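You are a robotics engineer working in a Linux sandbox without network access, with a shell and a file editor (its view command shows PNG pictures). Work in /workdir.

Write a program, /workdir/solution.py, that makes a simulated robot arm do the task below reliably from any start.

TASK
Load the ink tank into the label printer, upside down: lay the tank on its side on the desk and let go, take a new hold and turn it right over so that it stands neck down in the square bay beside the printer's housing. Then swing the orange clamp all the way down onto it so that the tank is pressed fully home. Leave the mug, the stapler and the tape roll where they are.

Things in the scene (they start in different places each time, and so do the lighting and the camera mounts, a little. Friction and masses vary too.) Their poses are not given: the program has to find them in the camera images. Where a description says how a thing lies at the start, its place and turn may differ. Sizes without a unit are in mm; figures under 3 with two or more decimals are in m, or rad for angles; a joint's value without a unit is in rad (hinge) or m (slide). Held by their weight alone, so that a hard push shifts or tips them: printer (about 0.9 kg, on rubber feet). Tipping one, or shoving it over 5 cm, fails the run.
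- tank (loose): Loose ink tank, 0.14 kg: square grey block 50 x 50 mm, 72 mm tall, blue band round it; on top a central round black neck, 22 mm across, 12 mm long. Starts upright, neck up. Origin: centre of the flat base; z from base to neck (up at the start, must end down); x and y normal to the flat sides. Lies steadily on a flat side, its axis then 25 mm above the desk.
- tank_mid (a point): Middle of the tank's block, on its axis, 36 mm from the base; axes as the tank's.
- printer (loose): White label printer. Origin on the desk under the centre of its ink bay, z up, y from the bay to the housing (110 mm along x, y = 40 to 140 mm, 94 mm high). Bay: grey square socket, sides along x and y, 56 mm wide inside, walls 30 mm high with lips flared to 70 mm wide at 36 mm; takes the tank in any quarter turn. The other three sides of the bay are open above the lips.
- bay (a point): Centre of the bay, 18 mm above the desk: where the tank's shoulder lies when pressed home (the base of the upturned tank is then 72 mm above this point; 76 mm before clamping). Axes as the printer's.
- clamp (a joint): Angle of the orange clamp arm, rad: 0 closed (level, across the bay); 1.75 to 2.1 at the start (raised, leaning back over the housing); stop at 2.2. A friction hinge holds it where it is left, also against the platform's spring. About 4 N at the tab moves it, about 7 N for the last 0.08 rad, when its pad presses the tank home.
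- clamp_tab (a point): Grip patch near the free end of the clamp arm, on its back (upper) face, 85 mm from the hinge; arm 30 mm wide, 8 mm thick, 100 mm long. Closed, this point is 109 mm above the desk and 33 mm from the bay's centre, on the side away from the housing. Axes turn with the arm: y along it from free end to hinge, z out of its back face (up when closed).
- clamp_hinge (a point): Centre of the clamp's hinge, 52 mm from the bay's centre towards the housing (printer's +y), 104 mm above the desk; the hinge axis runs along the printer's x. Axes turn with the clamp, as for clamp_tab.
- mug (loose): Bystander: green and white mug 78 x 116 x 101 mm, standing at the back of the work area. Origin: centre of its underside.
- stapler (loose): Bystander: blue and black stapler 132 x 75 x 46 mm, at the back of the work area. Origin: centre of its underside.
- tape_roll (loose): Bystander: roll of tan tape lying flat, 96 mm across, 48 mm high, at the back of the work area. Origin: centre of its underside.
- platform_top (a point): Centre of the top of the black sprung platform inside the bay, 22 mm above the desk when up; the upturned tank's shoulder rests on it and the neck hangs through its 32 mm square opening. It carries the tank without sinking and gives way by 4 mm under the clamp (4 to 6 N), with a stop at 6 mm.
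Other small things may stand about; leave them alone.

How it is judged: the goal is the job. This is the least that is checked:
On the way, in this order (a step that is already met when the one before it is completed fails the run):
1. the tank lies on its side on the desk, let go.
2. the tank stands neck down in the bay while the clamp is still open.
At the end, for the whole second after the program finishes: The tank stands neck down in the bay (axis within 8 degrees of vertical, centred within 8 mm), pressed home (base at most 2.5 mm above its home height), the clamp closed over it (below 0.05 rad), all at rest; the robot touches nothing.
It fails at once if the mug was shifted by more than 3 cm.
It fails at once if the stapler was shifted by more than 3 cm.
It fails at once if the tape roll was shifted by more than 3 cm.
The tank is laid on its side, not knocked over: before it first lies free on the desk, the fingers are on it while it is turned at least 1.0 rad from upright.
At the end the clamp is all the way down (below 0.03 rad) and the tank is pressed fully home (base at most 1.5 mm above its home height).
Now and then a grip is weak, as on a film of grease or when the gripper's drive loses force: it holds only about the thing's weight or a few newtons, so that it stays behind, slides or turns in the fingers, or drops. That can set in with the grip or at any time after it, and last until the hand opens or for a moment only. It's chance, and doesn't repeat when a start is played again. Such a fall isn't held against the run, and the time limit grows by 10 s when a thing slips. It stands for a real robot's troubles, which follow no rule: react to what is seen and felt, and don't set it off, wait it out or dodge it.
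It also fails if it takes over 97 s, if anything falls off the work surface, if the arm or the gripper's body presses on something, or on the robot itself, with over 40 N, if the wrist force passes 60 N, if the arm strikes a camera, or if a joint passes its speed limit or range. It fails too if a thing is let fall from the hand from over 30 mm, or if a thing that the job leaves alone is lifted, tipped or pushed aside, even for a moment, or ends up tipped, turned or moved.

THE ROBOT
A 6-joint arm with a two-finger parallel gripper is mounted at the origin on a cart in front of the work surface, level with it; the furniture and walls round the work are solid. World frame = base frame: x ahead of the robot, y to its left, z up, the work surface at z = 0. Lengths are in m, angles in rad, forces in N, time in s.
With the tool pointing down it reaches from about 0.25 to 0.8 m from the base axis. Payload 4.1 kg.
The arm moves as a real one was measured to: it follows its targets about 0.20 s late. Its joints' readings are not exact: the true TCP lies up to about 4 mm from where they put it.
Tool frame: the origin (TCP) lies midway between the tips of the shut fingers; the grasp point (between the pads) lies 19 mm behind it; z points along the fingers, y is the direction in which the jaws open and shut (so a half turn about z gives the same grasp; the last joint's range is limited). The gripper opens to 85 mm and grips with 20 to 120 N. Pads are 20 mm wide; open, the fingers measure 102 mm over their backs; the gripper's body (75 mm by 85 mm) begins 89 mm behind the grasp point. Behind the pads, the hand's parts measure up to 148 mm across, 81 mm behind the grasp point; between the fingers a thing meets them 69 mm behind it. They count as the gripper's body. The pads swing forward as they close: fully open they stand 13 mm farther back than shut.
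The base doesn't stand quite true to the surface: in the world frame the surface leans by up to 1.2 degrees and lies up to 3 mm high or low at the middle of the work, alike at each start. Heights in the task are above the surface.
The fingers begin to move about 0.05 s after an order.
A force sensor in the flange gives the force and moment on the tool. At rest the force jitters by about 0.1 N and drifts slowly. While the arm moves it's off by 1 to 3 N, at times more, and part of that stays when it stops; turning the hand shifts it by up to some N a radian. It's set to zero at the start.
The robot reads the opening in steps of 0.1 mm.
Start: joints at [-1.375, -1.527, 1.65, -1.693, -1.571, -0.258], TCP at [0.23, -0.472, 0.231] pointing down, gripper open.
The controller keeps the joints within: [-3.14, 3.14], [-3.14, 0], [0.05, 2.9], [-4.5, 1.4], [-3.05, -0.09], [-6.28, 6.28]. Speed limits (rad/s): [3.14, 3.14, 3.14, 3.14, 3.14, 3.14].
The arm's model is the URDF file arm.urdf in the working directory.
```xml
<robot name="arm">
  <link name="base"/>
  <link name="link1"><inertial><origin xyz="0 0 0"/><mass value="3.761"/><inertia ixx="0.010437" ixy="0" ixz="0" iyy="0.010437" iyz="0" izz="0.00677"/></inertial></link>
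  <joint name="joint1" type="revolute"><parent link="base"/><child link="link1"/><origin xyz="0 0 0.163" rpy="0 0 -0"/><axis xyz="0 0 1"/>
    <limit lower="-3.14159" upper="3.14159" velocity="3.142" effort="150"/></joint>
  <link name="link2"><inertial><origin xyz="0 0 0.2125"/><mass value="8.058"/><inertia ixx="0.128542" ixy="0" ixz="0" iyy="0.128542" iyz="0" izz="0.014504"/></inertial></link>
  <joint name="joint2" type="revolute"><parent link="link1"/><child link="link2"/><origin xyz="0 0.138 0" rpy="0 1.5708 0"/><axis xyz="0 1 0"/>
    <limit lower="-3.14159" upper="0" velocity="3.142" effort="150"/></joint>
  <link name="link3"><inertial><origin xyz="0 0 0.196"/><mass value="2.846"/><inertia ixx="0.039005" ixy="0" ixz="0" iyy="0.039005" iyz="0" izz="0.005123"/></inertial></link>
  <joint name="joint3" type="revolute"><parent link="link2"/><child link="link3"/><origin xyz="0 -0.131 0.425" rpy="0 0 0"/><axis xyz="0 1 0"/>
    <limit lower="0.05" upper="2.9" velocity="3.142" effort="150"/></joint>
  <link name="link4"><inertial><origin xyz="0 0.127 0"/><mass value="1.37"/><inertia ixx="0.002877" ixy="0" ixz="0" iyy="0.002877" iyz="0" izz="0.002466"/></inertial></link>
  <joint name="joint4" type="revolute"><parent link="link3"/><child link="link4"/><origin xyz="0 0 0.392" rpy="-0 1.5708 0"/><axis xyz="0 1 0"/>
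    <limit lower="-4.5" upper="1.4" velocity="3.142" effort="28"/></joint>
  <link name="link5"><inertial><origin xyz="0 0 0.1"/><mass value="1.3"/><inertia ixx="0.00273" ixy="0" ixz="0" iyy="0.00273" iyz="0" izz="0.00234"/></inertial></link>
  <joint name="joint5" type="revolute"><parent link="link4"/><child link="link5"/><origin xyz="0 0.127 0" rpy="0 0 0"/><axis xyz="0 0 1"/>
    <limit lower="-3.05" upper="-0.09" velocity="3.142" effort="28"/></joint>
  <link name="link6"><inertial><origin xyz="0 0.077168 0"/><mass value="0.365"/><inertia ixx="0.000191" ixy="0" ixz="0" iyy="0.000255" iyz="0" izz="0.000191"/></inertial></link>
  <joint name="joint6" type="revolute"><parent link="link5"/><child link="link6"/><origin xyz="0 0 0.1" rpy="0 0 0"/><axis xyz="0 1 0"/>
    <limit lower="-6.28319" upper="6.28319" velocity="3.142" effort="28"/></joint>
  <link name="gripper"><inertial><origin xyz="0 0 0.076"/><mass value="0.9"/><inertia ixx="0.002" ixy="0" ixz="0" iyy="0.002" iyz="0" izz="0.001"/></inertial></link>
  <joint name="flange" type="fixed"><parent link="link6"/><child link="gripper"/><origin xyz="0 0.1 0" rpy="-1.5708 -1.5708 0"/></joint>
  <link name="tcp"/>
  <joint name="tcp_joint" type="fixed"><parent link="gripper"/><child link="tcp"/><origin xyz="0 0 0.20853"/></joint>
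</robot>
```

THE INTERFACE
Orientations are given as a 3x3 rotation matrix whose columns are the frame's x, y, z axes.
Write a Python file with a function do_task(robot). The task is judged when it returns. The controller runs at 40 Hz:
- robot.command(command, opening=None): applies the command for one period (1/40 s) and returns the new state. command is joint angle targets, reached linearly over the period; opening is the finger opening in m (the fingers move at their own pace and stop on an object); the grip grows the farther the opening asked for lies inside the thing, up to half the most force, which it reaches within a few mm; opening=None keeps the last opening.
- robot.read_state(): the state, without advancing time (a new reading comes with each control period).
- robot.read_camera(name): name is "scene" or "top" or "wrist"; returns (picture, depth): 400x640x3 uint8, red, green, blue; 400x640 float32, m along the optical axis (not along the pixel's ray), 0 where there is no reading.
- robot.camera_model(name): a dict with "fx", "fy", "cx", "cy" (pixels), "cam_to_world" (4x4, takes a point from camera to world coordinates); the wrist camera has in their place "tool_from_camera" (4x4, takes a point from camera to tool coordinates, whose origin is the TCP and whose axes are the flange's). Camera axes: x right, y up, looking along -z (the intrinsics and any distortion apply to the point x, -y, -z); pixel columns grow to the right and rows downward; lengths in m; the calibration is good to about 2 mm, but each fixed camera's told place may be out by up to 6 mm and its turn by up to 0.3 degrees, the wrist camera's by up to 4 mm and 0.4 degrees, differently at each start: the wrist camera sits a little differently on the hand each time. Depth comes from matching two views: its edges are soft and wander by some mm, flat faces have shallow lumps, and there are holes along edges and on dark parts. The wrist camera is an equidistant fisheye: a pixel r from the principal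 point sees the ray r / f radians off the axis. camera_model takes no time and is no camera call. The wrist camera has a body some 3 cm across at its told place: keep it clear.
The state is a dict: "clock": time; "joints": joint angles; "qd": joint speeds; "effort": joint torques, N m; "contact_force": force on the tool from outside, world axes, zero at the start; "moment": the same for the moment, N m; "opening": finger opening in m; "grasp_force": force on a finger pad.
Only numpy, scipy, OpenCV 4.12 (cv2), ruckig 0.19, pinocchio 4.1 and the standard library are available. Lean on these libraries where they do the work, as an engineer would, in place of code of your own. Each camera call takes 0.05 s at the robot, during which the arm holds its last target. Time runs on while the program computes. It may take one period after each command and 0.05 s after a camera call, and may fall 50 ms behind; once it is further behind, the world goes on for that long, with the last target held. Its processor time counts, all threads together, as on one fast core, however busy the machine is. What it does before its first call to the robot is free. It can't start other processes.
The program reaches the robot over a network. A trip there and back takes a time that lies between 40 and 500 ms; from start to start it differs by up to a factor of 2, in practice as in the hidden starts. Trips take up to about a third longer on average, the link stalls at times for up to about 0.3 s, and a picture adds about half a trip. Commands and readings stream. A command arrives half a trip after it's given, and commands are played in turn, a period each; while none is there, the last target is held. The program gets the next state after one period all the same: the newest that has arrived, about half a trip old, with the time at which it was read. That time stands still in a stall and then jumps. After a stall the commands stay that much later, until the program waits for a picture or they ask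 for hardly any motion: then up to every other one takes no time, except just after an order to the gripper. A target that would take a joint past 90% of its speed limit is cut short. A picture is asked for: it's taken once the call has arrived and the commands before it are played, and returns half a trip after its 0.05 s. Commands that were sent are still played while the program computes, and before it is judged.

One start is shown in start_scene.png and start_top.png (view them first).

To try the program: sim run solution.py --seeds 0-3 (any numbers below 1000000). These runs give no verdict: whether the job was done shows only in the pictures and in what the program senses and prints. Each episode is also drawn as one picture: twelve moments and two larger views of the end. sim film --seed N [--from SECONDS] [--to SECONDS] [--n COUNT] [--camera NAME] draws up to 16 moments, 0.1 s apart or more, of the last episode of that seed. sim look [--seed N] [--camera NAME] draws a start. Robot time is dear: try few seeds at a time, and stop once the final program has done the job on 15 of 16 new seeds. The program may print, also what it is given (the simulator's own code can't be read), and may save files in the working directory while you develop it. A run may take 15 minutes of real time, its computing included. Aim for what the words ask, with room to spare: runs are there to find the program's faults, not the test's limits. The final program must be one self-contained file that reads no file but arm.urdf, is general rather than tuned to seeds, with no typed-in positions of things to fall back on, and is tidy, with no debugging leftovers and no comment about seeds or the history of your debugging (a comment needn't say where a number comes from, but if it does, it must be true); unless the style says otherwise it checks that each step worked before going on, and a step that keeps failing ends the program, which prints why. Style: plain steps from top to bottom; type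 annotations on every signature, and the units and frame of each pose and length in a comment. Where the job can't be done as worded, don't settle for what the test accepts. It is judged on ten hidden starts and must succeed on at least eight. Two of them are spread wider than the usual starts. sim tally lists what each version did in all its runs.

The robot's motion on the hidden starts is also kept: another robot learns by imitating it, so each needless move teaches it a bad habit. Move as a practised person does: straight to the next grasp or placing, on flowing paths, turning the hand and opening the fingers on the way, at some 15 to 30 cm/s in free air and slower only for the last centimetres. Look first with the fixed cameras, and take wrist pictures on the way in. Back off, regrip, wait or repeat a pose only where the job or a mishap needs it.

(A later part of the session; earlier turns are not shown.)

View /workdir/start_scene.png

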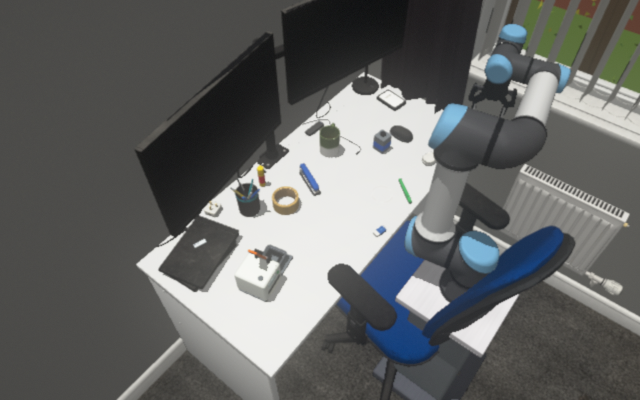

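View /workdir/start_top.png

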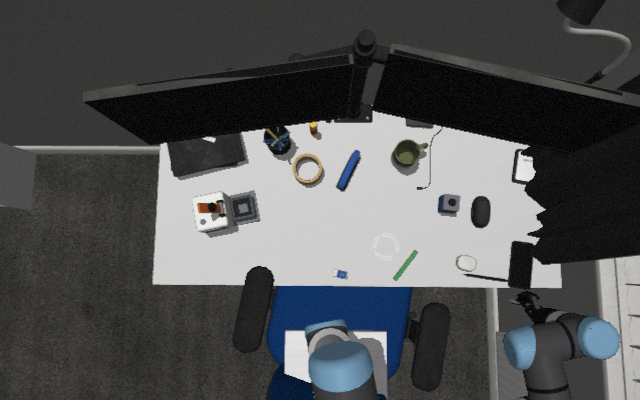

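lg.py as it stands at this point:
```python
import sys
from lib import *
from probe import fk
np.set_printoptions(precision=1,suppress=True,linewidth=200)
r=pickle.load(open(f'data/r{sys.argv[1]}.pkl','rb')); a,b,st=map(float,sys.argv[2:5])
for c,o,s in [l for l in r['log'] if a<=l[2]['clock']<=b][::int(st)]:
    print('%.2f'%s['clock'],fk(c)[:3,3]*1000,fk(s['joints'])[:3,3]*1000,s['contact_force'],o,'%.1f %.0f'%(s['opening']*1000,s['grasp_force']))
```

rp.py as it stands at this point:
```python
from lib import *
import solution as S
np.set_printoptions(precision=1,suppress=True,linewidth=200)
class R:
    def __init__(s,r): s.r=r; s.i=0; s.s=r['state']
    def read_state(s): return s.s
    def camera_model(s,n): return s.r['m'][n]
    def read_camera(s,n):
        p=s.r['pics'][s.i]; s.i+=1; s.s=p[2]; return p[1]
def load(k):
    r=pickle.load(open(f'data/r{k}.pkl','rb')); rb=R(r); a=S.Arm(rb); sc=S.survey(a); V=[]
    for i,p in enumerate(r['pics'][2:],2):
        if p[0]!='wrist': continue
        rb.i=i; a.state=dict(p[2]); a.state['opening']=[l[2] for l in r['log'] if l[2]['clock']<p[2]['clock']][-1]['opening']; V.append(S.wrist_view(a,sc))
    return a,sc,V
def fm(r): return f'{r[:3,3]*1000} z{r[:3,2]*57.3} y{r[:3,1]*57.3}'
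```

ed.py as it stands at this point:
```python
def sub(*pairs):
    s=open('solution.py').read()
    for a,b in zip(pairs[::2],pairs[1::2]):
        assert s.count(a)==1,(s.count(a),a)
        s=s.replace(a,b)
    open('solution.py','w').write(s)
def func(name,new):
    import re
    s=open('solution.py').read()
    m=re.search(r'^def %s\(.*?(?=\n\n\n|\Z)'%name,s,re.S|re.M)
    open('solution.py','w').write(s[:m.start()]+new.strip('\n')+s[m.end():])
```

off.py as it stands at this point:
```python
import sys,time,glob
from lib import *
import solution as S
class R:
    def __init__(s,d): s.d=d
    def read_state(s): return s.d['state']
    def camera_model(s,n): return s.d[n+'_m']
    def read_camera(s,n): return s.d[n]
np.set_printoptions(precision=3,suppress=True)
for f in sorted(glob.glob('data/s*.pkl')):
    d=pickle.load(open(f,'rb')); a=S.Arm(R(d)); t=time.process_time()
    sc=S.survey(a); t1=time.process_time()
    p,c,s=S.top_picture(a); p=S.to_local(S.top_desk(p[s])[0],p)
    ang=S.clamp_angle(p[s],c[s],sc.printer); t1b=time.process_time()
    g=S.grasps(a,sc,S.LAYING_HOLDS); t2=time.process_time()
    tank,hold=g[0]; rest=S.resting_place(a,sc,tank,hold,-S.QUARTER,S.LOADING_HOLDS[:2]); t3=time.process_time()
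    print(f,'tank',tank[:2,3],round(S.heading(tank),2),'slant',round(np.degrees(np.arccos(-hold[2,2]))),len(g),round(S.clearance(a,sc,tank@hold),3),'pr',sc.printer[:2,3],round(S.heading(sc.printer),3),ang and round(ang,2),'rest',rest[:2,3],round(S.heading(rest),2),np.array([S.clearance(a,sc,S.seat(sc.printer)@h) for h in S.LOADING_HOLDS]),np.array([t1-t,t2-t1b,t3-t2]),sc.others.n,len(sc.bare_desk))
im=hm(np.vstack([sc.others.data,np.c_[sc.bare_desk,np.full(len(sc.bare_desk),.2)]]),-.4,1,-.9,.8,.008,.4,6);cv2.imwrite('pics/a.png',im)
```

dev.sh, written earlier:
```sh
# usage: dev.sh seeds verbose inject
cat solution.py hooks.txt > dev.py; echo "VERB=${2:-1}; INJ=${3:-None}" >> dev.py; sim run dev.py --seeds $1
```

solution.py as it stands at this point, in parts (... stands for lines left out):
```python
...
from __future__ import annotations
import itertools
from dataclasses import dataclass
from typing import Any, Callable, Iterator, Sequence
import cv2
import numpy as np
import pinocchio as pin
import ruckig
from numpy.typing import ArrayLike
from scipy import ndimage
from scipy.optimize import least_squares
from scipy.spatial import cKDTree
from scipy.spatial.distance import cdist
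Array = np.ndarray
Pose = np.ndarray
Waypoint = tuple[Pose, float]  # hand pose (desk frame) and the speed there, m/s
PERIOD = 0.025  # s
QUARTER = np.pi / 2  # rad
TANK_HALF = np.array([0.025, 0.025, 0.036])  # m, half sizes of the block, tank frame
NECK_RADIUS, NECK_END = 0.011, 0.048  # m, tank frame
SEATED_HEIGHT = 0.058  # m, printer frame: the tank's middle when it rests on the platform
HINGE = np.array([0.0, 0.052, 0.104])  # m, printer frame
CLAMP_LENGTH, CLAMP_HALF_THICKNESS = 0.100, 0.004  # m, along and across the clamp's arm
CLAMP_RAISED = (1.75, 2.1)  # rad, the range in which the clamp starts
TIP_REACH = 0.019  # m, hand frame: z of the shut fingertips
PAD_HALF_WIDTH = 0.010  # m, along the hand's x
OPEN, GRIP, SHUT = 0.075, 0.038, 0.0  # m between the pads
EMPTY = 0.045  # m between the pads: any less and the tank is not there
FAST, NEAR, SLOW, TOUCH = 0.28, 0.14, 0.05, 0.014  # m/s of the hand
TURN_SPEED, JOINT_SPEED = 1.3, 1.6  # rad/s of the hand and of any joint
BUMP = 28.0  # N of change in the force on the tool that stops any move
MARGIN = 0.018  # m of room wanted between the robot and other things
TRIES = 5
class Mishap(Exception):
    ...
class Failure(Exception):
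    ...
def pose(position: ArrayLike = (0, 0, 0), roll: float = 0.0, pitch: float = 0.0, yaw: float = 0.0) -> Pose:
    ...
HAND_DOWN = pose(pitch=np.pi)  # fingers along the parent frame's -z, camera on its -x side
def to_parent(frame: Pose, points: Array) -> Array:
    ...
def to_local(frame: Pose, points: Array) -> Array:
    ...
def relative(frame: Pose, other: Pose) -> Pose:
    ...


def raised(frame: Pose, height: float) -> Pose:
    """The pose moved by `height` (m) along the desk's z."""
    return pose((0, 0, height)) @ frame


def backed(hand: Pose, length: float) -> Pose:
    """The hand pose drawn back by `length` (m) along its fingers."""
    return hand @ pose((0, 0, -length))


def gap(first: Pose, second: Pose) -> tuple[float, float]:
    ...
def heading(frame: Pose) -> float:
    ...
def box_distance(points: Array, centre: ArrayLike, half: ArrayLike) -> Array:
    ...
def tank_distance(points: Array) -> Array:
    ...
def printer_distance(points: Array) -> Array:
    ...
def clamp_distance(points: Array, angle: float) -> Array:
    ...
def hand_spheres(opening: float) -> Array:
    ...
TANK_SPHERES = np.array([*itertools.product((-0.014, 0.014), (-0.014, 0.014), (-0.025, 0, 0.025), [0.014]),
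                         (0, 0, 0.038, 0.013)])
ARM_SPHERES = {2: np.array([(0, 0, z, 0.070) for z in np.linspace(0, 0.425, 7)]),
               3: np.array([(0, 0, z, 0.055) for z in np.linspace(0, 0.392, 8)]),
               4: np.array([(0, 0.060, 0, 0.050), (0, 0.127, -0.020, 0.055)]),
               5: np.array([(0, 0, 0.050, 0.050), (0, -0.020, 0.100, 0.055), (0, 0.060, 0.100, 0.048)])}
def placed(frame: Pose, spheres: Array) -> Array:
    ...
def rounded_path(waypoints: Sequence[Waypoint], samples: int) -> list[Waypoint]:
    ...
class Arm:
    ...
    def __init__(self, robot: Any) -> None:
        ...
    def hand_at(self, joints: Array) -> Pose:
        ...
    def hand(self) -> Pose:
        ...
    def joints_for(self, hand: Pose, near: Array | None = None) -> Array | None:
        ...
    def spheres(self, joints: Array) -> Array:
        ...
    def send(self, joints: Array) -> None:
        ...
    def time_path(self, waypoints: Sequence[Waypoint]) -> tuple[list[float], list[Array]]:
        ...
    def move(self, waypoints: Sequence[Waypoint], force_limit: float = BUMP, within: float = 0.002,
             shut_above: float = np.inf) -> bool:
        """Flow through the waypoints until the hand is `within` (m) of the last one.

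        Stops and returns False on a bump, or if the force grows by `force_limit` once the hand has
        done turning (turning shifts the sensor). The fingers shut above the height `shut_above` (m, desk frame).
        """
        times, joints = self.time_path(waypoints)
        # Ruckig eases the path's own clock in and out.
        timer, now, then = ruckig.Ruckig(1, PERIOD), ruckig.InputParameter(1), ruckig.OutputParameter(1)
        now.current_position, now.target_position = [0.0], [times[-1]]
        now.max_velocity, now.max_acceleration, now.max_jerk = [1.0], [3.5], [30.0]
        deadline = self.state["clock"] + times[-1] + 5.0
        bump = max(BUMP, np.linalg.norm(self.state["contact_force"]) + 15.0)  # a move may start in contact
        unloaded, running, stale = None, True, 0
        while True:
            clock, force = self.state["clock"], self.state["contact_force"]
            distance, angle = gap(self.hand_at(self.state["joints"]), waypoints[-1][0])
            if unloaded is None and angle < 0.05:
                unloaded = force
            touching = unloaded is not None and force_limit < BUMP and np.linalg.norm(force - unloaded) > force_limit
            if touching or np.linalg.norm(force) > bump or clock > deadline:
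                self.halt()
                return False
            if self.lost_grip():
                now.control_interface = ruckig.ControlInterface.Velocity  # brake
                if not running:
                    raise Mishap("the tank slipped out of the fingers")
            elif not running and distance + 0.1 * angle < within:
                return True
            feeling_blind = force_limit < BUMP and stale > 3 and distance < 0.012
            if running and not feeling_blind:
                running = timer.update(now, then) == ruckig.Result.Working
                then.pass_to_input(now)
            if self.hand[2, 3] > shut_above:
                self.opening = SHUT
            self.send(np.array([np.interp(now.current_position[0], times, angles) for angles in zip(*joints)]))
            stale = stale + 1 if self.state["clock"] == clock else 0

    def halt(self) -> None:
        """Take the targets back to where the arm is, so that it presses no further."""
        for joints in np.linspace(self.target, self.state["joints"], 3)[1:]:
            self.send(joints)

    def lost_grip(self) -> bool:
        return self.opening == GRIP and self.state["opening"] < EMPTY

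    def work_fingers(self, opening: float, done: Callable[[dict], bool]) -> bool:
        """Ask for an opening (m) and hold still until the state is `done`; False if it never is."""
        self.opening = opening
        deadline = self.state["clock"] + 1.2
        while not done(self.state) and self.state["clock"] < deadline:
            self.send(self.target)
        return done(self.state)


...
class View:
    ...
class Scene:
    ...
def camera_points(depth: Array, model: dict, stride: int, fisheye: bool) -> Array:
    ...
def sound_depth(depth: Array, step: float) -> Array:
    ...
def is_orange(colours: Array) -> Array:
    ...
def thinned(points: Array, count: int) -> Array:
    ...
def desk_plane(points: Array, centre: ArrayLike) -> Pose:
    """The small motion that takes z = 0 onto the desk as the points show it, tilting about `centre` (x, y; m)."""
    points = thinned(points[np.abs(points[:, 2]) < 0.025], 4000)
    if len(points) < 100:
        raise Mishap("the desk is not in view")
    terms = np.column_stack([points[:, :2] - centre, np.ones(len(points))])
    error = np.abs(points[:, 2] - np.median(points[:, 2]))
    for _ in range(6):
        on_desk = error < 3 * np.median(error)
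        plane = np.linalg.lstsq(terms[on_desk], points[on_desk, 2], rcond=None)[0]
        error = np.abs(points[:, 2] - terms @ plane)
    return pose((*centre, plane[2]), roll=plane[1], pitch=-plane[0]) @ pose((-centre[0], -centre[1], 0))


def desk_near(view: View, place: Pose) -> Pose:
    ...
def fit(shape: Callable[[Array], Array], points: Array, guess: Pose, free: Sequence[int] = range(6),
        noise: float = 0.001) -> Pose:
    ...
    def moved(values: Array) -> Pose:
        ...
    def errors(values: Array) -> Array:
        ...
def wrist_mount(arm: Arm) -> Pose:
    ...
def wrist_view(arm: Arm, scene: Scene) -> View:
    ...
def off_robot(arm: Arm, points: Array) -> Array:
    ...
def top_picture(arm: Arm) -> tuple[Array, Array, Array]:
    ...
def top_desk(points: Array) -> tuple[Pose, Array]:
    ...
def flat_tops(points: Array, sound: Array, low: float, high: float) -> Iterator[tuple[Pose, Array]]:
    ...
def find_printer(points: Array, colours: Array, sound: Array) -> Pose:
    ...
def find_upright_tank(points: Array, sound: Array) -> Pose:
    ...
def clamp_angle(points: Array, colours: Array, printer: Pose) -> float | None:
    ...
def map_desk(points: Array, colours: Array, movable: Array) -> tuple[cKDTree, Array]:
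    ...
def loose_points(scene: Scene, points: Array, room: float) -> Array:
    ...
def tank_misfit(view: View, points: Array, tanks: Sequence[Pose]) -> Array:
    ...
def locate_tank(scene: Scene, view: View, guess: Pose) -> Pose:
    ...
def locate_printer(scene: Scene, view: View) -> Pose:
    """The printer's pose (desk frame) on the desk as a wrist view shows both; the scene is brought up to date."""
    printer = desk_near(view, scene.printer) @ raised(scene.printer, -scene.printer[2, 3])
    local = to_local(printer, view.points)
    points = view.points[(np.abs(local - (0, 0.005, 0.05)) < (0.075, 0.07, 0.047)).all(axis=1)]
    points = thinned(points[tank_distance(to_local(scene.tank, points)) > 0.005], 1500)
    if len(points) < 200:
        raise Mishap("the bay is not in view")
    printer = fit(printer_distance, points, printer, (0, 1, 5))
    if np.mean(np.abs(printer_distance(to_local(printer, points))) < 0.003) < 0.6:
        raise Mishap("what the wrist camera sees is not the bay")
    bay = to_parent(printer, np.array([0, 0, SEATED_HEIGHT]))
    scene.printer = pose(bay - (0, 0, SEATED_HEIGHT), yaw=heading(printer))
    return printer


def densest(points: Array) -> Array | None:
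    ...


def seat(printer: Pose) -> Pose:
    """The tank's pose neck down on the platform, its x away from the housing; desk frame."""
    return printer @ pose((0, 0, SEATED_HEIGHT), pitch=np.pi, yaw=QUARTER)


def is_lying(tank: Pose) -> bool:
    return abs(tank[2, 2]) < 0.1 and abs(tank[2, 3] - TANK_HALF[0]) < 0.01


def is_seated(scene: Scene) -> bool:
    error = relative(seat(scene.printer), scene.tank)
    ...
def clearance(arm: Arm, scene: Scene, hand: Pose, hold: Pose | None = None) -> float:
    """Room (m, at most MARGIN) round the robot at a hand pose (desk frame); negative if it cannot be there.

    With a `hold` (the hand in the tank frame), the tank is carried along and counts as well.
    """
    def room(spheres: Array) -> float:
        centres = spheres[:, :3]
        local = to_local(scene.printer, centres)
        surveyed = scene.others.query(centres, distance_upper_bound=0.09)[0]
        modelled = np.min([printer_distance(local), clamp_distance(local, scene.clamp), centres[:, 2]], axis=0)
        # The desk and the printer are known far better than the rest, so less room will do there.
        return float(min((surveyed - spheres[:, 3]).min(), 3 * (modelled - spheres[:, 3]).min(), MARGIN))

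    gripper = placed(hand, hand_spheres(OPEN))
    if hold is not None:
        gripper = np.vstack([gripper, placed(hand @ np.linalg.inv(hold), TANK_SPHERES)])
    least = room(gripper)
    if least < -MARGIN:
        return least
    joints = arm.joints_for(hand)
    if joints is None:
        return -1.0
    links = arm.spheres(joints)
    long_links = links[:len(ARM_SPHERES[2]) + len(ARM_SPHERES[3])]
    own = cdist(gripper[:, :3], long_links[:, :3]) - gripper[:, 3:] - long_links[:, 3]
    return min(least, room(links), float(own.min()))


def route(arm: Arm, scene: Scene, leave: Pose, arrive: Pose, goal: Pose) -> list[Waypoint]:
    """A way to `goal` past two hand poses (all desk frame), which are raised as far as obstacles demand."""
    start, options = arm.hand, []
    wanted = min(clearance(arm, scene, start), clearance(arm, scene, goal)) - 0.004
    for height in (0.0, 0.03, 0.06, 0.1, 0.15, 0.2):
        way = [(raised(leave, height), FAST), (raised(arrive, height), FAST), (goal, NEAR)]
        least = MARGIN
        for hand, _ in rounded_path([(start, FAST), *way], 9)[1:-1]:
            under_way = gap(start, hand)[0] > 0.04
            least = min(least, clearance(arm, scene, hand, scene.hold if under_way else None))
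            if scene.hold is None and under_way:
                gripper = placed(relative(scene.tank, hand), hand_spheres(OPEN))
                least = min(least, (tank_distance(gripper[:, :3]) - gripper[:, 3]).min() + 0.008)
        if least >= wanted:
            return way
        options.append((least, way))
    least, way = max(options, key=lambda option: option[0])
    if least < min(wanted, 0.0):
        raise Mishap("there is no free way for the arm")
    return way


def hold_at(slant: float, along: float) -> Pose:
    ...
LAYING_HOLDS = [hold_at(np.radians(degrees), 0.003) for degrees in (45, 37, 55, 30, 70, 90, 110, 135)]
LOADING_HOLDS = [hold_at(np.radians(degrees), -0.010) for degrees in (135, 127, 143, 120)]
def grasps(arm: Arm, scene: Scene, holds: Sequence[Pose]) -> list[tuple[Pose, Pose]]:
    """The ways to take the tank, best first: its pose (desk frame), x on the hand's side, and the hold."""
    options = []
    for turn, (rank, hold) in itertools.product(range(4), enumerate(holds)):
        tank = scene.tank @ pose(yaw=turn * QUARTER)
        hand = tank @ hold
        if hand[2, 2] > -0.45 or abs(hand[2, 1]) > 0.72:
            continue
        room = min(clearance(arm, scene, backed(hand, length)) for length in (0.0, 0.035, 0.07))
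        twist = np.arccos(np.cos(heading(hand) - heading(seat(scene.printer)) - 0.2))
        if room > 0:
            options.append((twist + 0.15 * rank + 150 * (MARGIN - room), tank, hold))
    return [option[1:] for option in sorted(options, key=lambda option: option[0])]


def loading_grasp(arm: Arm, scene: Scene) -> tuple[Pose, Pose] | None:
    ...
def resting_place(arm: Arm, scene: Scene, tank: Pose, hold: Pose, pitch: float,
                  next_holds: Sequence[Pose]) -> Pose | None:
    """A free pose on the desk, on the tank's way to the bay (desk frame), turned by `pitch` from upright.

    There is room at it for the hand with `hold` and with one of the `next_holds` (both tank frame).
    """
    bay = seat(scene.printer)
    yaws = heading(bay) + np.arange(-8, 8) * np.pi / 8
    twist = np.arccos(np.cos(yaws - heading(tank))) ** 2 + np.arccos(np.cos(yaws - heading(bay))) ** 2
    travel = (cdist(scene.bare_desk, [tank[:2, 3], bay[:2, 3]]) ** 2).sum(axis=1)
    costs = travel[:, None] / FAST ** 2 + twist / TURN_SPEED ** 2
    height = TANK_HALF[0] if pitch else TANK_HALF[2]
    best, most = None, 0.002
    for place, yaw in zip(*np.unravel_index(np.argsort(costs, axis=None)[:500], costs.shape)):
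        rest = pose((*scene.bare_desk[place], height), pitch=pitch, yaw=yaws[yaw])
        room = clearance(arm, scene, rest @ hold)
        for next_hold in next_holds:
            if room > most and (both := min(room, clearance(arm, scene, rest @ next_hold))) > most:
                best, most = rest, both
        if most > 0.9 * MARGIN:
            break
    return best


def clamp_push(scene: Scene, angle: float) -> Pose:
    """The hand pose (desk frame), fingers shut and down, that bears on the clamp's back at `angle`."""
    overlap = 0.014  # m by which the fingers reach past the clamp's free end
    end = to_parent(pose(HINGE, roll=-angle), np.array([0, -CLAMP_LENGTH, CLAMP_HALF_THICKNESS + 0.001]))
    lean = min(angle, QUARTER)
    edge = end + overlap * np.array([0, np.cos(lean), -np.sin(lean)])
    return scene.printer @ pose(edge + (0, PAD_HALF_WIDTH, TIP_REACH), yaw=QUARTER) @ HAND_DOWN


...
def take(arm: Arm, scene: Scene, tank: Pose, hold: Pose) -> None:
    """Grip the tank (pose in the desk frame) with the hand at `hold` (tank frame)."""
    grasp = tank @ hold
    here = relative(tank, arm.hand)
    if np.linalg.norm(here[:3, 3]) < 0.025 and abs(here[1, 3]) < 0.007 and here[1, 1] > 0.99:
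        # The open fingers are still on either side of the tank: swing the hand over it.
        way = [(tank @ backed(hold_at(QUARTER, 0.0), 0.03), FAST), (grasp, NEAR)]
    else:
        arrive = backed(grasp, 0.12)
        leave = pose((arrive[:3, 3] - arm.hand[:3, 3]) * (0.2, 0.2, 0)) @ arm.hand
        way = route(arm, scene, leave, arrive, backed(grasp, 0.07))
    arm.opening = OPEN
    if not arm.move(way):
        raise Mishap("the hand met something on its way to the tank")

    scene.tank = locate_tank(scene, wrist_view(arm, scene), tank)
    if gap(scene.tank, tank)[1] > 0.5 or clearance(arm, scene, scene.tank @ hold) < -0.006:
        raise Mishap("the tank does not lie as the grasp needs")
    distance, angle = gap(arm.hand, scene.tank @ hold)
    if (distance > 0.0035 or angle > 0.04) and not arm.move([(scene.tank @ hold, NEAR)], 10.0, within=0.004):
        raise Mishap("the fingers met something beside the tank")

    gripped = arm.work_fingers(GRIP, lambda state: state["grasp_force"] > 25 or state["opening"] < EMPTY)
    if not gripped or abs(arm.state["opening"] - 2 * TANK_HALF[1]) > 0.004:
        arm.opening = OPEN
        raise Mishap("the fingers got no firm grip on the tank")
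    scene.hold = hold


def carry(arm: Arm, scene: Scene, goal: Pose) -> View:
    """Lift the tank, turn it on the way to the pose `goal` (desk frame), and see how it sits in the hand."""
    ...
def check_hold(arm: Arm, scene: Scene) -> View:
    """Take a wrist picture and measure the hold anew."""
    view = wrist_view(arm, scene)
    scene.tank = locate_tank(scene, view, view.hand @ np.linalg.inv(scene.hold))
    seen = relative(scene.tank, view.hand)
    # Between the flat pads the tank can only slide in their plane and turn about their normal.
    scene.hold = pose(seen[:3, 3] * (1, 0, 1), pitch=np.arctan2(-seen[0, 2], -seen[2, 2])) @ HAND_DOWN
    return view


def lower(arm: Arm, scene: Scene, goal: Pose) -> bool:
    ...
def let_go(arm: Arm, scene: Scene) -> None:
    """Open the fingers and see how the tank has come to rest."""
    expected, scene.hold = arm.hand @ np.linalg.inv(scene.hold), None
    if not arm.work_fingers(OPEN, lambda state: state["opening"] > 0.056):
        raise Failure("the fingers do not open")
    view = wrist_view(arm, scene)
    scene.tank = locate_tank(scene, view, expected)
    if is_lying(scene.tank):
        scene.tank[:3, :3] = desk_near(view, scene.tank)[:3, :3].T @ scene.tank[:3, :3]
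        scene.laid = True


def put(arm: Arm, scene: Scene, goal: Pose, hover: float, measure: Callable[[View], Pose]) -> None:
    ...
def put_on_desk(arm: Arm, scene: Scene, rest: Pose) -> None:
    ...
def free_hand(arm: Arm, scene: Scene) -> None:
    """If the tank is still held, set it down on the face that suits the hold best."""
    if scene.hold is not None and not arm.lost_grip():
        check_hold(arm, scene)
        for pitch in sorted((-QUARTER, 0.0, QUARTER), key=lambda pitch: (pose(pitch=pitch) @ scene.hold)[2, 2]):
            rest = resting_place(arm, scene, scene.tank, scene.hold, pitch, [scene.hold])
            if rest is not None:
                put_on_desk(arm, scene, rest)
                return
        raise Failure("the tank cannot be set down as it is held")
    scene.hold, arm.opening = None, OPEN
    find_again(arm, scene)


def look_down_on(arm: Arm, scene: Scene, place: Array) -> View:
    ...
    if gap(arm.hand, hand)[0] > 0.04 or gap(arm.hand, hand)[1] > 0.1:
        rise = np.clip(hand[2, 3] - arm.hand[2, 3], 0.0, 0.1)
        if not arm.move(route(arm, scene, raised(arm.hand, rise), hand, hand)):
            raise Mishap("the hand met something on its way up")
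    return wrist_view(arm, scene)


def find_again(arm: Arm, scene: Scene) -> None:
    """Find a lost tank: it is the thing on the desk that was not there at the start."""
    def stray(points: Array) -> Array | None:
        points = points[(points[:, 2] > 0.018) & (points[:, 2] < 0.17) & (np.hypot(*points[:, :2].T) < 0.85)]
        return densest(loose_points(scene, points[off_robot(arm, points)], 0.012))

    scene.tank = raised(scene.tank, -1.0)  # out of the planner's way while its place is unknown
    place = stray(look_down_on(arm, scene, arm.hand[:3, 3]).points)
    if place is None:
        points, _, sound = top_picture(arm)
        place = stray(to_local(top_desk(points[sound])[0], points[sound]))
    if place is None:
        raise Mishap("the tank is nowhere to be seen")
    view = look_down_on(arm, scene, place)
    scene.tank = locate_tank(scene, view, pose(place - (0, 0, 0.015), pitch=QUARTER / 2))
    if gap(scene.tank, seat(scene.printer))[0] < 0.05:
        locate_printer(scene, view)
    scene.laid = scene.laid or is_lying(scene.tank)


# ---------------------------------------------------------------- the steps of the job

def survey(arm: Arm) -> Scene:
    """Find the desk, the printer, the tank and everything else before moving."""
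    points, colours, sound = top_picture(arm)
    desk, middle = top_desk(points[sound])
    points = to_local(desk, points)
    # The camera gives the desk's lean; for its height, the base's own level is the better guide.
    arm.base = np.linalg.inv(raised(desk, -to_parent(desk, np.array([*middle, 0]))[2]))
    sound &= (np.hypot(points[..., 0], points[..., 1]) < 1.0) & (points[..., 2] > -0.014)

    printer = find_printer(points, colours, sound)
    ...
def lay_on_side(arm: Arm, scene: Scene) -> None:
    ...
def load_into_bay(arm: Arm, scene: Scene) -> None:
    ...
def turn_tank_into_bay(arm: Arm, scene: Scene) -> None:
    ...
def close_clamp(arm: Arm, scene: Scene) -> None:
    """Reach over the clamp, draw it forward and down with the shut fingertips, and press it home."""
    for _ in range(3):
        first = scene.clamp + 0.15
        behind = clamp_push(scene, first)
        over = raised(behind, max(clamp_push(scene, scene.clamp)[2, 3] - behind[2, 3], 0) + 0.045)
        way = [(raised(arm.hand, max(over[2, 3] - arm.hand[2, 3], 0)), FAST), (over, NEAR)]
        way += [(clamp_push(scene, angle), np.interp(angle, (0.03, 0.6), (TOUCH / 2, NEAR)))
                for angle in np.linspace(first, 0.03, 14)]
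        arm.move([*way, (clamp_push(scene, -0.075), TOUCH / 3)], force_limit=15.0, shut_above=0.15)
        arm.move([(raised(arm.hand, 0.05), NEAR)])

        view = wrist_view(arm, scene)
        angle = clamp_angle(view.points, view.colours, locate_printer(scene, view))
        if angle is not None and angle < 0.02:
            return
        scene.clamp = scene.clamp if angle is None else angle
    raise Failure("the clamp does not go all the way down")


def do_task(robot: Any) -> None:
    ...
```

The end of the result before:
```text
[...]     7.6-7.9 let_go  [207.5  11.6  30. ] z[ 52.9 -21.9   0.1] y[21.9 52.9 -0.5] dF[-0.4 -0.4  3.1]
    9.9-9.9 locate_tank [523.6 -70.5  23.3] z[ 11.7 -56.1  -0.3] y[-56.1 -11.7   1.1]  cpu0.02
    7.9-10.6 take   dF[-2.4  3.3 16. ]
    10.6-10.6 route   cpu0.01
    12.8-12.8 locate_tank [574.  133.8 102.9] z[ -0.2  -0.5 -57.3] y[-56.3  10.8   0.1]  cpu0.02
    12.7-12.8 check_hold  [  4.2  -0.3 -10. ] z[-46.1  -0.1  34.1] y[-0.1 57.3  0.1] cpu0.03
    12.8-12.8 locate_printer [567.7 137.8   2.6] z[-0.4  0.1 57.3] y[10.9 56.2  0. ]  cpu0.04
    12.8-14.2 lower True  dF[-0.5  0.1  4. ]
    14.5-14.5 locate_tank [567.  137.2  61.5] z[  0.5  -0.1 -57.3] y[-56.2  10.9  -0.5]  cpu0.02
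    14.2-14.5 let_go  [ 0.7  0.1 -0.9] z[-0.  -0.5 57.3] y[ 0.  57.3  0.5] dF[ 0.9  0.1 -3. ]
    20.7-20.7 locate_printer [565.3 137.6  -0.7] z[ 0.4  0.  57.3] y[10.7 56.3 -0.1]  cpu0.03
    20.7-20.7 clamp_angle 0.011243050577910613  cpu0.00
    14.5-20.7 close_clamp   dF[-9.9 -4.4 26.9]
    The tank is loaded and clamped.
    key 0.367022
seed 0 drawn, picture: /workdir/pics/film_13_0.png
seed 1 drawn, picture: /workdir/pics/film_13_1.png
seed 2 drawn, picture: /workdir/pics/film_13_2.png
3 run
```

```bash
cd /workdir; export OMP_NUM_THREADS=1; python3 lg.py 0.380789 4.5 5.4 2;echo; python3 lg.py 0.380789 10.2 12 2; echo;python3 lg.py 0.380789 15.5 21.2 8; sim film --seed 1 --from 3 --to 18 --n 16
cat > t2.py <<'E'
from rp import *
a,sc,V=load('0.380789')
def det(h):
    sp=np.vstack([S.placed(h,S.hand_spheres(S.OPEN)),a.spheres(a.joints_for(h))]); l=S.to_local(sc.printer,sp[:,:3])
    return [(n,int(np.argmin(d-sp[:,3])),round(1000*(d-sp[:,3]).min())) for n,d in(('oth',sc.others.query(sp[:,:3])[0]),('pr',S.printer_distance(l)),('cl',S.clamp_distance(l,sc.clamp)),('desk',sp[:,2]))]
for h in S.LAYING_HOLDS[:4]: print(det(S.pose((.54,-.06,.036),yaw=1.57)@h))
for h in S.LOADING_HOLDS: print(det(S.pose((.521,.039,.025),pitch=-S.QUARTER,yaw=1.82)@h))
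print(S.heading(sc.tank))
E
python3 t2.py
```

```text
4.53 [539.6 -65.   23.7] [539.2 -56.6  37.4] [-1.4  2.7  2.4] 0.075 75.0 0
4.57 [539.6 -65.   23.6] [539.3 -58.6  34. ] [-1.8  2.3  2.5] 0.075 75.0 0
4.62 [539.6 -65.   23.6] [539.4 -61.   30.2] [-1.7  1.9  2.5] 0.075 75.0 0
4.67 [539.6 -65.   23.6] [539.5 -62.2  28.3] [-2.1  2.1  2.1] 0.075 75.0 0
4.72 [539.6 -65.   23.6] [539.5 -63.2  26.6] [-2.2  2.4  2.3] 0.075 75.0 0
4.78 [539.6 -65.   23.6] [539.5 -64.   25.3] [-2.3  2.6  3.1] 0.038 75.0 0
4.82 [539.6 -65.   23.6] [539.5 -64.3  24.7] [-2.1  2.8  2.7] 0.038 75.0 0
4.87 [539.6 -65.   23.6] [539.6 -64.6  24.3] [-1.8  2.3  2.9] 0.038 74.4 0
4.92 [539.6 -65.   23.6] [539.6 -64.7  24.1] [-2.1  2.3  2.5] 0.038 67.8 0
4.97 [539.6 -65.   23.6] [539.6 -64.8  23.9] [-2.4  2.   2.6] 0.038 60.4 0
5.03 [539.6 -65.   23.6] [539.6 -64.9  23.8] [-2.4  2.2  2.9] 0.038 51.7 0
5.07 [539.6 -65.   23.7] [539.9 -65.   24.1] [-2.4  4.4  9. ] 0.038 48.5 64
5.12 [539.6 -65.   24.2] [539.9 -65.   24.1] [-2.8  4.1  8.4] 0.038 48.5 63
5.17 [539.6 -64.9  26.4] [539.9 -65.   24.1] [-3.3  4.3  8.4] 0.038 48.5 63
5.22 [539.6 -64.7  30.8] [539.9 -65.   24.1] [-3.3  4.3  8.5] 0.038 48.5 63
5.27 [539.6 -64.1  37.7] [539.9 -65.   24.1] [-2.3  3.5  5.8] 0.038 48.5 63
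5.32 [539.4 -62.5  46.8] [539.7 -64.9  24.2] [-2.5  2.4  1. ] 0.038 48.5 63
5.38 [539.  -59.2  57.9] [539.4 -64.8  25.3] [-2.6  2.1 -0.7] 0.038 48.5 63

10.21 [521.8  40.3  16.4] [520.3  40.7  20.9] [-1.2 -0.   2.4] 0.075 75.0 0
10.26 [521.8  40.3  15.6] [520.5  40.2  19.8] [-0.7  0.8  3. ] 0.075 75.0 0
10.32 [521.8  40.3  15.3] [520.7  39.9  18.4] [-1.   0.9  2.4] 0.075 75.0 0
10.36 [521.8  40.4  15.2] [520.8  39.9  17.5] [-1.1  2.   2.3] 0.075 75.0 0
10.41 [521.8  40.4  15.2] [521.   40.   16.6] [-1.6  2.2  2.2] 0.075 75.0 0
10.46 [521.8  40.4  15.2] [521.2  40.1  15.9] [-1.5  2.7  2.4] 0.075 75.0 0
10.51 [521.8  40.4  15.2] [521.3  40.3  15.4] [-1.3  2.4  2.1] 0.075 75.0 0
10.56 [521.8  40.4  15.2] [521.4  40.4  15.2] [-1.9  2.3  1.9] 0.075 75.0 0
10.61 [521.8  40.4  15.2] [521.5  40.4  15.2] [-1.3  2.4  2.1] 0.075 75.0 0
10.83 [521.8  40.3  15.2] [521.8  40.4  15.2] [-1.6  2.   2.5] 0.075 75.0 0
10.90 [521.7  40.3  15. ] [521.8  40.4  15.2] [-1.4  2.2  3. ] 0.075 75.0 0
10.94 [521.4  40.2  14.1] [521.8  40.4  15.2] [-1.6  2.3  3. ] 0.075 75.0 0
11.00 [521.1  40.   13. ] [521.8  40.4  15.2] [-1.6  2.   2.7] 0.075 75.0 0
11.05 [520.8  39.8  12.1] [521.7  40.3  15.2] [-1.7  2.4  2.9] 0.075 75.0 0
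11.09 [520.7  39.8  11.8] [521.7  40.3  15. ] [-1.9  2.   2.9] 0.075 75.0 0
11.13 [520.7  39.8  11.8] [521.6  40.3  14.7] [-1.8  2.3  2.9] 0.075 75.0 0
11.19 [520.7  39.8  11.8] [521.4  40.1  14. ] [-1.9  2.6  3.2] 0.075 75.0 0
11.25 [520.7  39.8  11.8] [521.2  40.   13.3] [-1.5  2.4  2.8] 0.038 75.0 0
11.30 [520.7  39.8  11.8] [521.   40.   12.8] [-1.7  2.5  2.5] 0.038 75.0 0
11.34 [520.7  39.8  11.8] [520.9  39.9  12.5] [-1.7  2.8  2.7] 0.038 75.0 0
11.39 [520.7  39.8  11.8] [520.9  39.9  12.2] [-0.9  2.5  2.5] 0.038 71.5 0
11.44 [520.7  39.8  11.8] [520.8  39.9  12.1] [-1.3  2.   2.6] 0.038 64.1 0
11.49 [520.7  39.8  11.8] [520.8  39.8  12. ] [-1.3  2.3  2.6] 0.038 56.5 0
11.54 [520.7  39.8  11.8] [520.8  39.8  11.9] [-7.3  7.6 23. ] 0.038 49.3 22
11.60 [520.7  39.8  11.8] [521.1  39.8  12.3] [-1.6  3.9  8.7] 0.038 48.1 63
11.64 [520.7  39.8  12.4] [521.1  39.8  12.3] [-1.4  3.7  8.3] 0.038 48.1 63
11.70 [520.7  39.9  14.5] [521.1  39.8  12.3] [-1.8  3.5  8.5] 0.038 48.1 63
11.75 [520.7  40.2  19. ] [521.1  39.8  12.3] [-1.5  3.9  8.2] 0.038 48.1 63
11.80 [520.6  41.   25.8] [521.1  39.8  12.4] [-0.5  2.4  4.8] 0.038 48.1 62
11.84 [520.4  43.   34.9] [520.9  39.8  12.5] [-1.6  1.9  1.2] 0.038 48.1 62
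11.90 [520.   46.8  45.9] [520.5  39.9  13.5] [-1.6  2.7  0.2] 0.038 48.1 62
11.94 [519.3  53.2  57.4] [520.4  40.1  15.4] [-1.4  2.1 -0.4] 0.038 48.1 62
12.00 [518.4  60.6  66.8] [520.3  40.8  20.1] [-0.9  1.7 -1.6] 0.038 48.1 62

15.53 [504.1 209.9  61.9] [504.1 209.9  61.8] [-0.8 -1.6 -7.1] 0.075 75.0 0
15.72 [504.7 210.5  79.9] [504.1 209.9  61.8] [-0.7 -1.9 -7. ] 0.075 75.0 0
15.93 [504.  213.7 129.8] [504.2 210.1  66.7] [-0.7 -1.1 -8.5] 0.075 75.0 0
16.12 [502.  222.2 181.2] [504.7 211.2  96.5] [-1.3 -2.2 -9.2] 0.0 75.0 0
16.32 [497.1 240.9 220.3] [504.3 215.8 144.7] [-0.2 -1.3 -7.7] 0.0 50.3 0
16.52 [491.5 264.6 229.4] [501.2 227.4 191.6] [-0.8 -3.1 -7.4] 0.0 20.3 0
16.73 [486.3 287.6 225.1] [494.2 248.4 218.8] [-0.4 -1.7 -4.2] 0.0 0.0 0
16.93 [481.6 306.9 209.7] [487.5 271.8 223.3] [ 0.1 -2.2 -1.3] 0.0 0.0 0
17.13 [481.8 305.7 182.2] [482.9 293.5 217. ] [-1.2  0.1  0.1] 0.0 0.0 0
17.33 [487.7 281.1 185.9] [481.4 305.4 198.6] [-1.6 -0.1 -0.6] 0.0 0.0 0
17.52 [494.2 254.1 187.7] [483.8 296.3 185.4] [-1.   0.6 -0.2] 0.0 0.0 0
17.73 [500.5 227.8 180.7] [490.1 272.5 187.4] [-2.1  4.2  3.9] 0.0 -0.0 2
17.93 [505.9 205.1 165.4] [496.3 247.1 185.8] [-2.3  3.1  4.9] 0.0 -0.0 2
18.12 [509.5 189.6 145.7] [502.4 221.9 176.3] [-2.3  1.   6.1] 0.0 -0.0 2
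18.32 [511.  183.  131.2] [507.3 201.1 159.6] [-1.5  0.   5.7] 0.0 -0.0 2
18.52 [511.6 180.4 122.3] [510.2 188.4 142.2] [-1.4 -1.6  5.8] 0.0 -0.0 2
18.73 [511.8 179.3 117. ] [511.5 182.3 129.1] [-0.8 -3.   4.7] 0.0 -0.0 2
18.93 [511.9 178.8 113.7] [512.  180.  121.5] [-0.3 -2.7  4.9] 0.0 -0.0 2
19.12 [512.  178.5 111.3] [512.2 178.9 116.7] [-0.6 -3.6  4.1] 0.0 -0.0 2
19.32 [512.  178.4 109.5] [512.4 178.4 113.5] [-0.1 -3.7  5.2] 0.0 -0.0 2
19.53 [512.1 178.2 107.9] [512.5 178.1 111.2] [-0.2 -4.3  5.5] 0.0 -0.0 2
19.73 [512.1 178.1 106.7] [512.5 177.9 109.6] [-0.9 -4.1  5.6] 0.0 -0.0 2
19.93 [512.1 178.  105.5] [512.5 177.7 108.1] [-0.5 -4.6  5.4] 0.0 -0.0 3
20.12 [512.1 178.  104.5] [512.6 177.6 106.9] [-0.8 -4.5  6.1] 0.0 -0.0 3
20.33 [512.1 177.9 103.6] [512.6 177.5 105.7] [-0.7 -4.7  6.1] 0.0 -0.0 3
20.53 [512.4 177.6 104. ] [512.8 177.4 105.2] [-4.  -5.3 16.1] 0.0 0.0 8
20.73 [512.8 177.5 108.8] [513.  177.4 105. ] [-7.6 -5.5 24.5] 0.0 0.0 12
20.93 [512.8 177.8 129.1] [512.6 177.5 106. ] [-1.1 -0.7 -0.1] 0.0 0.0 0
21.13 [512.8 178.2 150.6] [512.7 177.7 118.3] [-1.2  0.  -1.2] 0.0 0.0 0
picture: /workdir/pics/part_0_1.png
[('oth', 6, 52), ('pr', 15, 119), ('cl', 35, 81), ('desk', 0, 24)]
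[('oth', 6, 56), ('pr', 13, 142), ('cl', 34, 118), ('desk', 0, 24)]
[('oth', 6, 46), ('pr', 35, 79), ('cl', 35, 32), ('desk', 0, 25)]
[('oth', 6, 60), ('pr', 11, 156), ('cl', 33, 145), ('desk', 0, 24)]
[('oth', 6, 37), ('pr', 10, 41), ('cl', 35, -6), ('desk', 0, 14)]
[('oth', 4, 38), ('pr', 10, 56), ('cl', 35, 32), ('desk', 0, 14)]
[('oth', 6, 33), ('pr', 14, 23), ('cl', 35, -34), ('desk', 0, 15)]
[('oth', 4, 38), ('pr', 10, 68), ('cl', 36, 63), ('desk', 0, 14)]
1.5604629567571426
```

```bash
cd /workdir; python3 - <<'E'
from ed import *
sub('''                if not running:
                    raise Mishap("the tank slipped''','''                if not running and gap(self.hand_at(self.state["joints"]), self.hand)[0] < 0.003:
                    raise Mishap("the tank slipped''',
'''done: Callable[[dict], bool]) -> bool:
        """Ask for an opening (m) and hold still until the state is `done`; False if it never is."""''',
'''done: Callable[[dict], bool], patience: float = 1.2) -> bool:
        """Ask for an opening (m) and hold still until the state is `done`; False if that takes over `patience` (s)."""''',
'self.state["clock"] + 1.2','self.state["clock"] + patience',
'''    gripped = arm.work_fingers(GRIP, lambda state: state["grasp_force"] > 25 or state["opening"] < EMPTY)
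    if not gripped or abs(arm.state["opening"] - 2 * TANK_HALF[1]) > 0.004:
        arm.opening = OPEN
''','''    closed = arm.work_fingers(GRIP, lambda state: state["opening"] < 2 * TANK_HALF[1] + 0.002)
    if not closed or not arm.work_fingers(GRIP, lambda state: state["grasp_force"] > 25, patience=0.15):
''',
"return min(least, room(links), float(own.min()))","return min(least, room(links + (0, 0, 0, 0.015)), float(own.min()))",
'''    scene.tank = locate_tank(scene, wrist_view(arm, scene), tank)
''','''    view = wrist_view(arm, scene)
    scene.tank = settled(locate_tank(scene, view, tank), desk_near(view, tank))
''',
'''        scene.tank[:3, :3] = desk_near(view, scene.tank)[:3, :3].T @ scene.tank[:3, :3]
        scene.laid = True''','''        scene.tank, scene.laid = settled(scene.tank, np.eye(4)), True''',
'''    view = wrist_view(arm, scene)
    scene.tank = locate_tank(scene, view, expected)''','''    scene.tank = locate_tank(scene, wrist_view(arm, scene), expected)''',
'''def is_lying(''','''def settled(tank: Pose, desk: Pose) -> Pose:
    """The tank's pose put flat on the plane z = 0 of `desk` if it nearly is so, else as it was; desk frame."""
    local = relative(desk, tank)
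    face = np.argmax(np.abs(local[2, :3]))
    lean = np.cross(local[:3, face] * np.sign(local[2, face]), (0, 0, 1))
    if np.linalg.norm(lean) > 0.07 or abs(local[2, 3] - TANK_HALF[face]) > 0.008:
        return tank
    local[:3, :3], local[2, 3] = pin.exp3(lean) @ local[:3, :3], TANK_HALF[face]
    return desk @ local


def is_lying(''',
"        room = min(clearance(arm, scene, backed(hand, length)) for length in (0.0, 0.035, 0.07))\n","        room = approach_clearance(arm, scene, hand)\n",
'''def route(''','''def approach_clearance(arm: Arm, scene: Scene, grasp: Pose) -> float:
    """The least clearance (m) on the straight way in to a hand pose (desk frame)."""
    return min(clearance(arm, scene, backed(grasp, length)) for length in (0.0, APPROACH / 2, APPROACH))


def route(''',
"min(room, clearance(arm, scene, rest @ next_hold))","min(room, approach_clearance(arm, scene, rest @ next_hold))",
"arrive, backed(grasp, 0.07))","arrive, backed(grasp, APPROACH))","arrive = backed(grasp, 0.12)","arrive = backed(grasp, APPROACH + 0.04)",
"TRIES = 5","APPROACH = 0.07  # m back from a grasp, along the fingers, at which the wrist camera checks it\nTRIES = 6",
"    return scene.printer @ pose(edge","    return on_desk(scene.printer) @ pose(edge",
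"@ raised(scene.printer, -scene.printer[2, 3])","@ on_desk(scene.printer)",
"        on_desk = error < 3 * np.median(error)\n        plane = np.linalg.lstsq(terms[on_desk], points[on_desk, 2]","        flat = error < 3 * np.median(error)\n        plane = np.linalg.lstsq(terms[flat], points[flat, 2]",
'''def backed(''','''def on_desk(frame: Pose) -> Pose:
    """The pose (desk frame) moved straight to z = 0."""
    return raised(frame, -frame[2, 3])


def backed(''',
"clamp_push(scene, -0.075)","clamp_push(scene, -0.065)",
'''    scene.hold, arm.opening = None, OPEN
    find_again(arm, scene)''','''    scene.hold = None
    arm.work_fingers(OPEN, lambda state: state["opening"] > 0.056)
    find_again(arm, scene)''')
func('find_again','''
def find_again(arm: Arm, scene: Scene) -> None:
    """Find a lost tank: it is the thing on the desk that was not there at the start."""
    def stray(points: Array) -> Array:
        points = points[(points[:, 2] > 0.018) & (points[:, 2] < 0.17) & (np.hypot(*points[:, :2].T) < 0.85)]
        return densest(loose_points(scene, points, 0.012))

    def from_above() -> View:
        points, _, sound = top_picture(arm)
        points = to_local(top_desk(points[sound])[0], points[sound])
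        return look_down_on(arm, scene, stray(points[off_robot(arm, points)]))

    scene.tank = raised(scene.tank, -1.0)  # out of the planner's way while its place is unknown
    place = arm.hand[:3, 3]
    for look in (lambda: wrist_view(arm, scene), lambda: look_down_on(arm, scene, place), from_above):
        try:
            view = look()
            place = stray(view.points[np.linalg.norm(view.points[:, :2] - view.hand[:2, 3], axis=1) < 0.25])
            scene.tank = locate_tank(scene, view, pose(place - (0, 0, 0.01), pitch=QUARTER / 2))
            if gap(scene.tank, seat(scene.printer))[0] < 0.05:
                locate_printer(scene, view)
        except Mishap:
            continue
        scene.laid = scene.laid or is_lying(scene.tank)
        return
    raise Mishap("the tank is nowhere to be seen")
''')
func('densest','''
def densest(points: Array) -> Array:
    """The middle of the fullest tank-sized heap among the points; m, desk frame."""
    cells = np.unique(np.round(points / 0.005), axis=0) * 0.005
    heap = max(cKDTree(cells).query_ball_point(thinned(cells, 300), 0.045), key=len, default=[])
    if len(heap) < 100:
        raise Mishap("nothing of the tank's size is in view")
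    return cells[heap].mean(axis=0)
''')
E
export OMP_NUM_THREADS=1; python3 off.py; sed -i "s/n in('lower','clamp_angle','find_again')/n in('lower','clamp_angle','find_again','check_hold','take')/" hooks.txt; sh dev.sh 4-9 0
```

```text
data/s0.pkl tank [ 0.561 -0.242] 3.06 slant 45 9 0.018 pr [0.532 0.102] -0.259 2.04 rest [ 0.503 -0.064] 2.1 [0.018 0.018 0.018 0.018] [0.207 0.031 0.003] 39549 113
data/s1.pkl tank [ 0.536 -0.056] 1.88 slant 45 10 0.018 pr [0.504 0.206] 0.255 1.84 rest [0.5   0.064] 2.22 [0.018 0.018 0.018 0.018] [0.199 0.031 0.061] 41093 112
data/s2.pkl tank [ 0.525 -0.249] 1.41 slant 37 8 0.018 pr [0.573 0.133] -0.192 1.97 rest [ 0.524 -0.063] 1.77 [0.018 0.018 0.018 0.018] [0.181 0.029 0.101] 40073 116
data/s3.pkl tank [ 0.545 -0.265] 1.99 slant 45 8 0.018 pr [0.521 0.067] 0.083 1.82 rest [ 0.532 -0.104] 1.65 [0.018 0.018 0.018 0.018] [0.18  0.03  0.004] 38329 107
data/s4.pkl tank [ 0.6   -0.171] 2.01 slant 45 8 0.018 pr [0.522 0.099] -0.23 1.98 rest [ 0.549 -0.053] 1.73 [0.018 0.018 0.018 0.018] [0.195 0.027 0.008] 40375 113
data/s5.pkl tank [ 0.468 -0.151] 2.69 slant 45 9 0.018 pr [0.441 0.241] -0.107 1.79 rest [0.464 0.045] 2.25 [0.018 0.018 0.018 0.018] [0.201 0.03  0.003] 40737 157
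data/s6.pkl tank [ 0.421 -0.187] 1.96 slant 45 15 0.018 pr [0.592 0.125] -0.063 2.12 rest [ 0.504 -0.026] 1.9 [0.018 0.018 0.018 0.018] [0.183 0.031 0.004] 40615 141
data/s7.pkl tank [ 0.48  -0.311] 1.46 slant 45 9 0.018 pr [0.59  0.118] -0.114 1.87 rest [ 0.492 -0.055] 1.85 [0.018 0.018 0.018 0.018] [0.19  0.03  0.041] 38800 84
seed 4: ran (23.15 s, 0.39 s of it while the program computed)
  peaks (forces smoothed over 0.04 s; joint_speed as a share of its limit): {'wrist_N': 31.18, 'joint_speed': 0.5}
  printed:
    0.1-0.1 clamp_angle 1.987198438766156  cpu0.00
    0.5-5.2 take   dF[-0.2  3.9 -0.3]
    7.3-7.5 check_hold  [4.4 0.3 2.7] z[-40.7  -0.2 -40.4] y[-0.2 57.3 -0.1] cpu0.03
    7.5-8.7 lower True  dF[0.1 1.1 0.5]
    9.1-11.9 take   dF[-4.   7.  15.4]
    13.9-14.1 check_hold  [  4.   -0.2 -10.4] z[-45.7   0.2  34.5] y[-0.1 57.3 -0.6] cpu0.03
    14.1-15.5 lower True  dF[-0.4 -0.5  1.9]
    21.7-21.7 clamp_angle 0.006852825746345631  cpu0.00
    The tank is loaded and clamped.
    key 0.382984
seed 5: ran (22.17 s, 0.35 s of it while the program computed)
  peaks (forces smoothed over 0.04 s; joint_speed as a share of its limit): {'wrist_N': 24.83, 'joint_speed': 0.51}
  printed:
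    0.1-0.1 clamp_angle 1.7706582226702114  cpu0.00
    0.4-4.5 take   dF[-6.6 -0.1 -4.4]
    6.9-7.0 check_hold  [ 4.1 -0.2  2.3] z[-40.5  -0.4 -40.6] y[-0.6 57.3 -0. ] cpu0.03
    7.0-8.2 lower True  dF[ 0.  -0.7  4. ]
    8.5-11.2 take   dF[-8.8  7.6  4.9]
    13.5-13.6 check_hold  [  3.7  -0.5 -10.3] z[-40.6  -0.1  40.4] y[-0.1 57.3  0.1] cpu0.03
    13.6-15.0 lower True  dF[-1.2 -0.8  4.5]
    20.8-20.8 clamp_angle 0.011097236066653401  cpu0.00
    The tank is loaded and clamped.
    key 0.357362
seed 6: ran (21.93 s, 0.41 s of it while the program computed)
  peaks (forces smoothed over 0.04 s; joint_speed as a share of its limit): {'wrist_N': 29.83, 'joint_speed': 0.49}
  printed:
    0.1-0.1 clamp_angle 2.128567127924537  cpu0.00
    0.4-4.5 take   dF[ 0.   1.1 10.1]
    6.6-6.8 check_hold  [ 4.2 -0.2  3.1] z[-40.5   0.2 -40.5] y[ 0.5 57.3 -0.2] cpu0.03
    6.8-7.8 lower True  dF[-0.7 -0.1  1.1]
    8.1-10.6 take   dF[-0.9 -1.7  7.2]
    12.8-12.9 check_hold  [ 4.2 -0.3 -9.9] z[-45.9   0.3  34.3] y[-0.  57.3 -0.5] cpu0.03
    12.9-14.2 lower True  dF[-0.6  0.2  0.7]
    20.6-20.6 clamp_angle 0.004382655611559101  cpu0.00
    The tank is loaded and clamped.
    key 0.365141
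seed 7: ran (21.78 s, 0.41 s of it while the program computed)
  peaks (forces smoothed over 0.04 s; joint_speed as a share of its limit): {'wrist_N': 26.99, 'joint_speed': 0.43}
  printed:
    0.1-0.1 clamp_angle 1.873192346498716  cpu0.00
    0.5-4.4 take   dF[-1.1  1.9 10.1]
    6.4-6.6 check_hold  [4.3 0.2 2.9] z[-40.6   0.6 -40.5] y[ 0.8 57.3  0. ] cpu0.03
    6.6-7.7 lower True  dF[-1.   1.1  0. ]
    8.1-10.4 take   dF[-3.8  3.8 15.9]
    12.7-12.9 check_hold  [  3.2  -0.4 -10.8] z[-45.7  -1.1  34.6] y[-1.3 57.3  0.1] cpu0.03
    12.9-14.2 lower True  dF[-1.3 -0.7  2.8]
    20.4-20.4 clamp_angle 0.00481618077834451  cpu0.00
    The tank is loaded and clamped.
    key 0.382114
seed 8: ran (27.91 s, 0.66 s of it while the program computed)
  peaks (forces smoothed over 0.04 s; joint_speed as a share of its limit): {'wrist_N': 37.34, 'joint_speed': 0.44}
  printed:
    0.1-0.1 clamp_angle 2.0652037245599812  cpu0.00
    0.5-5.2 take   dF[-5.9  9.7 21.1]
    7.3-7.5 check_hold  [ 3.8 -0.2  3. ] z[-28.4  -0.5 -49.8] y[-0.7 57.3 -0.2] cpu0.03
    7.5-8.6 lower True  dF[ 0.1  1.  -1. ]
    9.0-11.6 take   dF[-1.9  2.2 12.6]
    13.7-13.9 check_hold  [  3.9  -0.5 -11.1] z[-45.7  -0.8  34.6] y[-0.8 57.3  0.3] cpu0.03
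    13.9-15.3 lower True  dF[-1.2 -0.8  4.1]
    20.9-20.9 clamp_angle   cpu0.00
    26.5-26.5 clamp_angle 0.014269740078636836  cpu0.00
    The tank is loaded and clamped.
    key 0.356245
seed 9: ran (22.26 s, 0.36 s of it while the program computed)
  peaks (forces smoothed over 0.04 s; joint_speed as a share of its limit): {'wrist_N': 32.05, 'joint_speed': 0.51}
  printed:
    0.1-0.1 clamp_angle 2.0236182873952595  cpu0.00
    0.5-4.4 take   dF[-2.4  4.7  9.7]
    6.8-7.0 check_hold  [ 4.1 -0.2  3. ] z[-40.5   0.2 -40.6] y[ 0.2 57.3  0. ] cpu0.03
    7.0-8.1 lower True  dF[0.3 0.5 0.9]
    8.5-11.0 take   dF[-1.6  2.4 17.9]
    13.3-13.4 check_hold  [  2.5  -0.6 -10.5] z[-40.7  -0.7  40.3] y[-0.9 57.3  0. ] cpu0.03
    13.4-14.8 lower True  dF[1.1 0.5 0.8]
    20.9-20.9 clamp_angle 0.004330729886593304  cpu0.00
    The tank is loaded and clamped.
    key 0.354967
seed 4 drawn, picture: /workdir/pics/film_19_4.png
seed 5 drawn, picture: /workdir/pics/film_19_5.png
seed 6 drawn, picture: /workdir/pics/film_19_6.png
seed 7 drawn, picture: /workdir/pics/film_19_7.png
seed 8 drawn, picture: /workdir/pics/film_19_8.png
seed 9 drawn, picture: /workdir/pics/film_19_9.png
6 run
```

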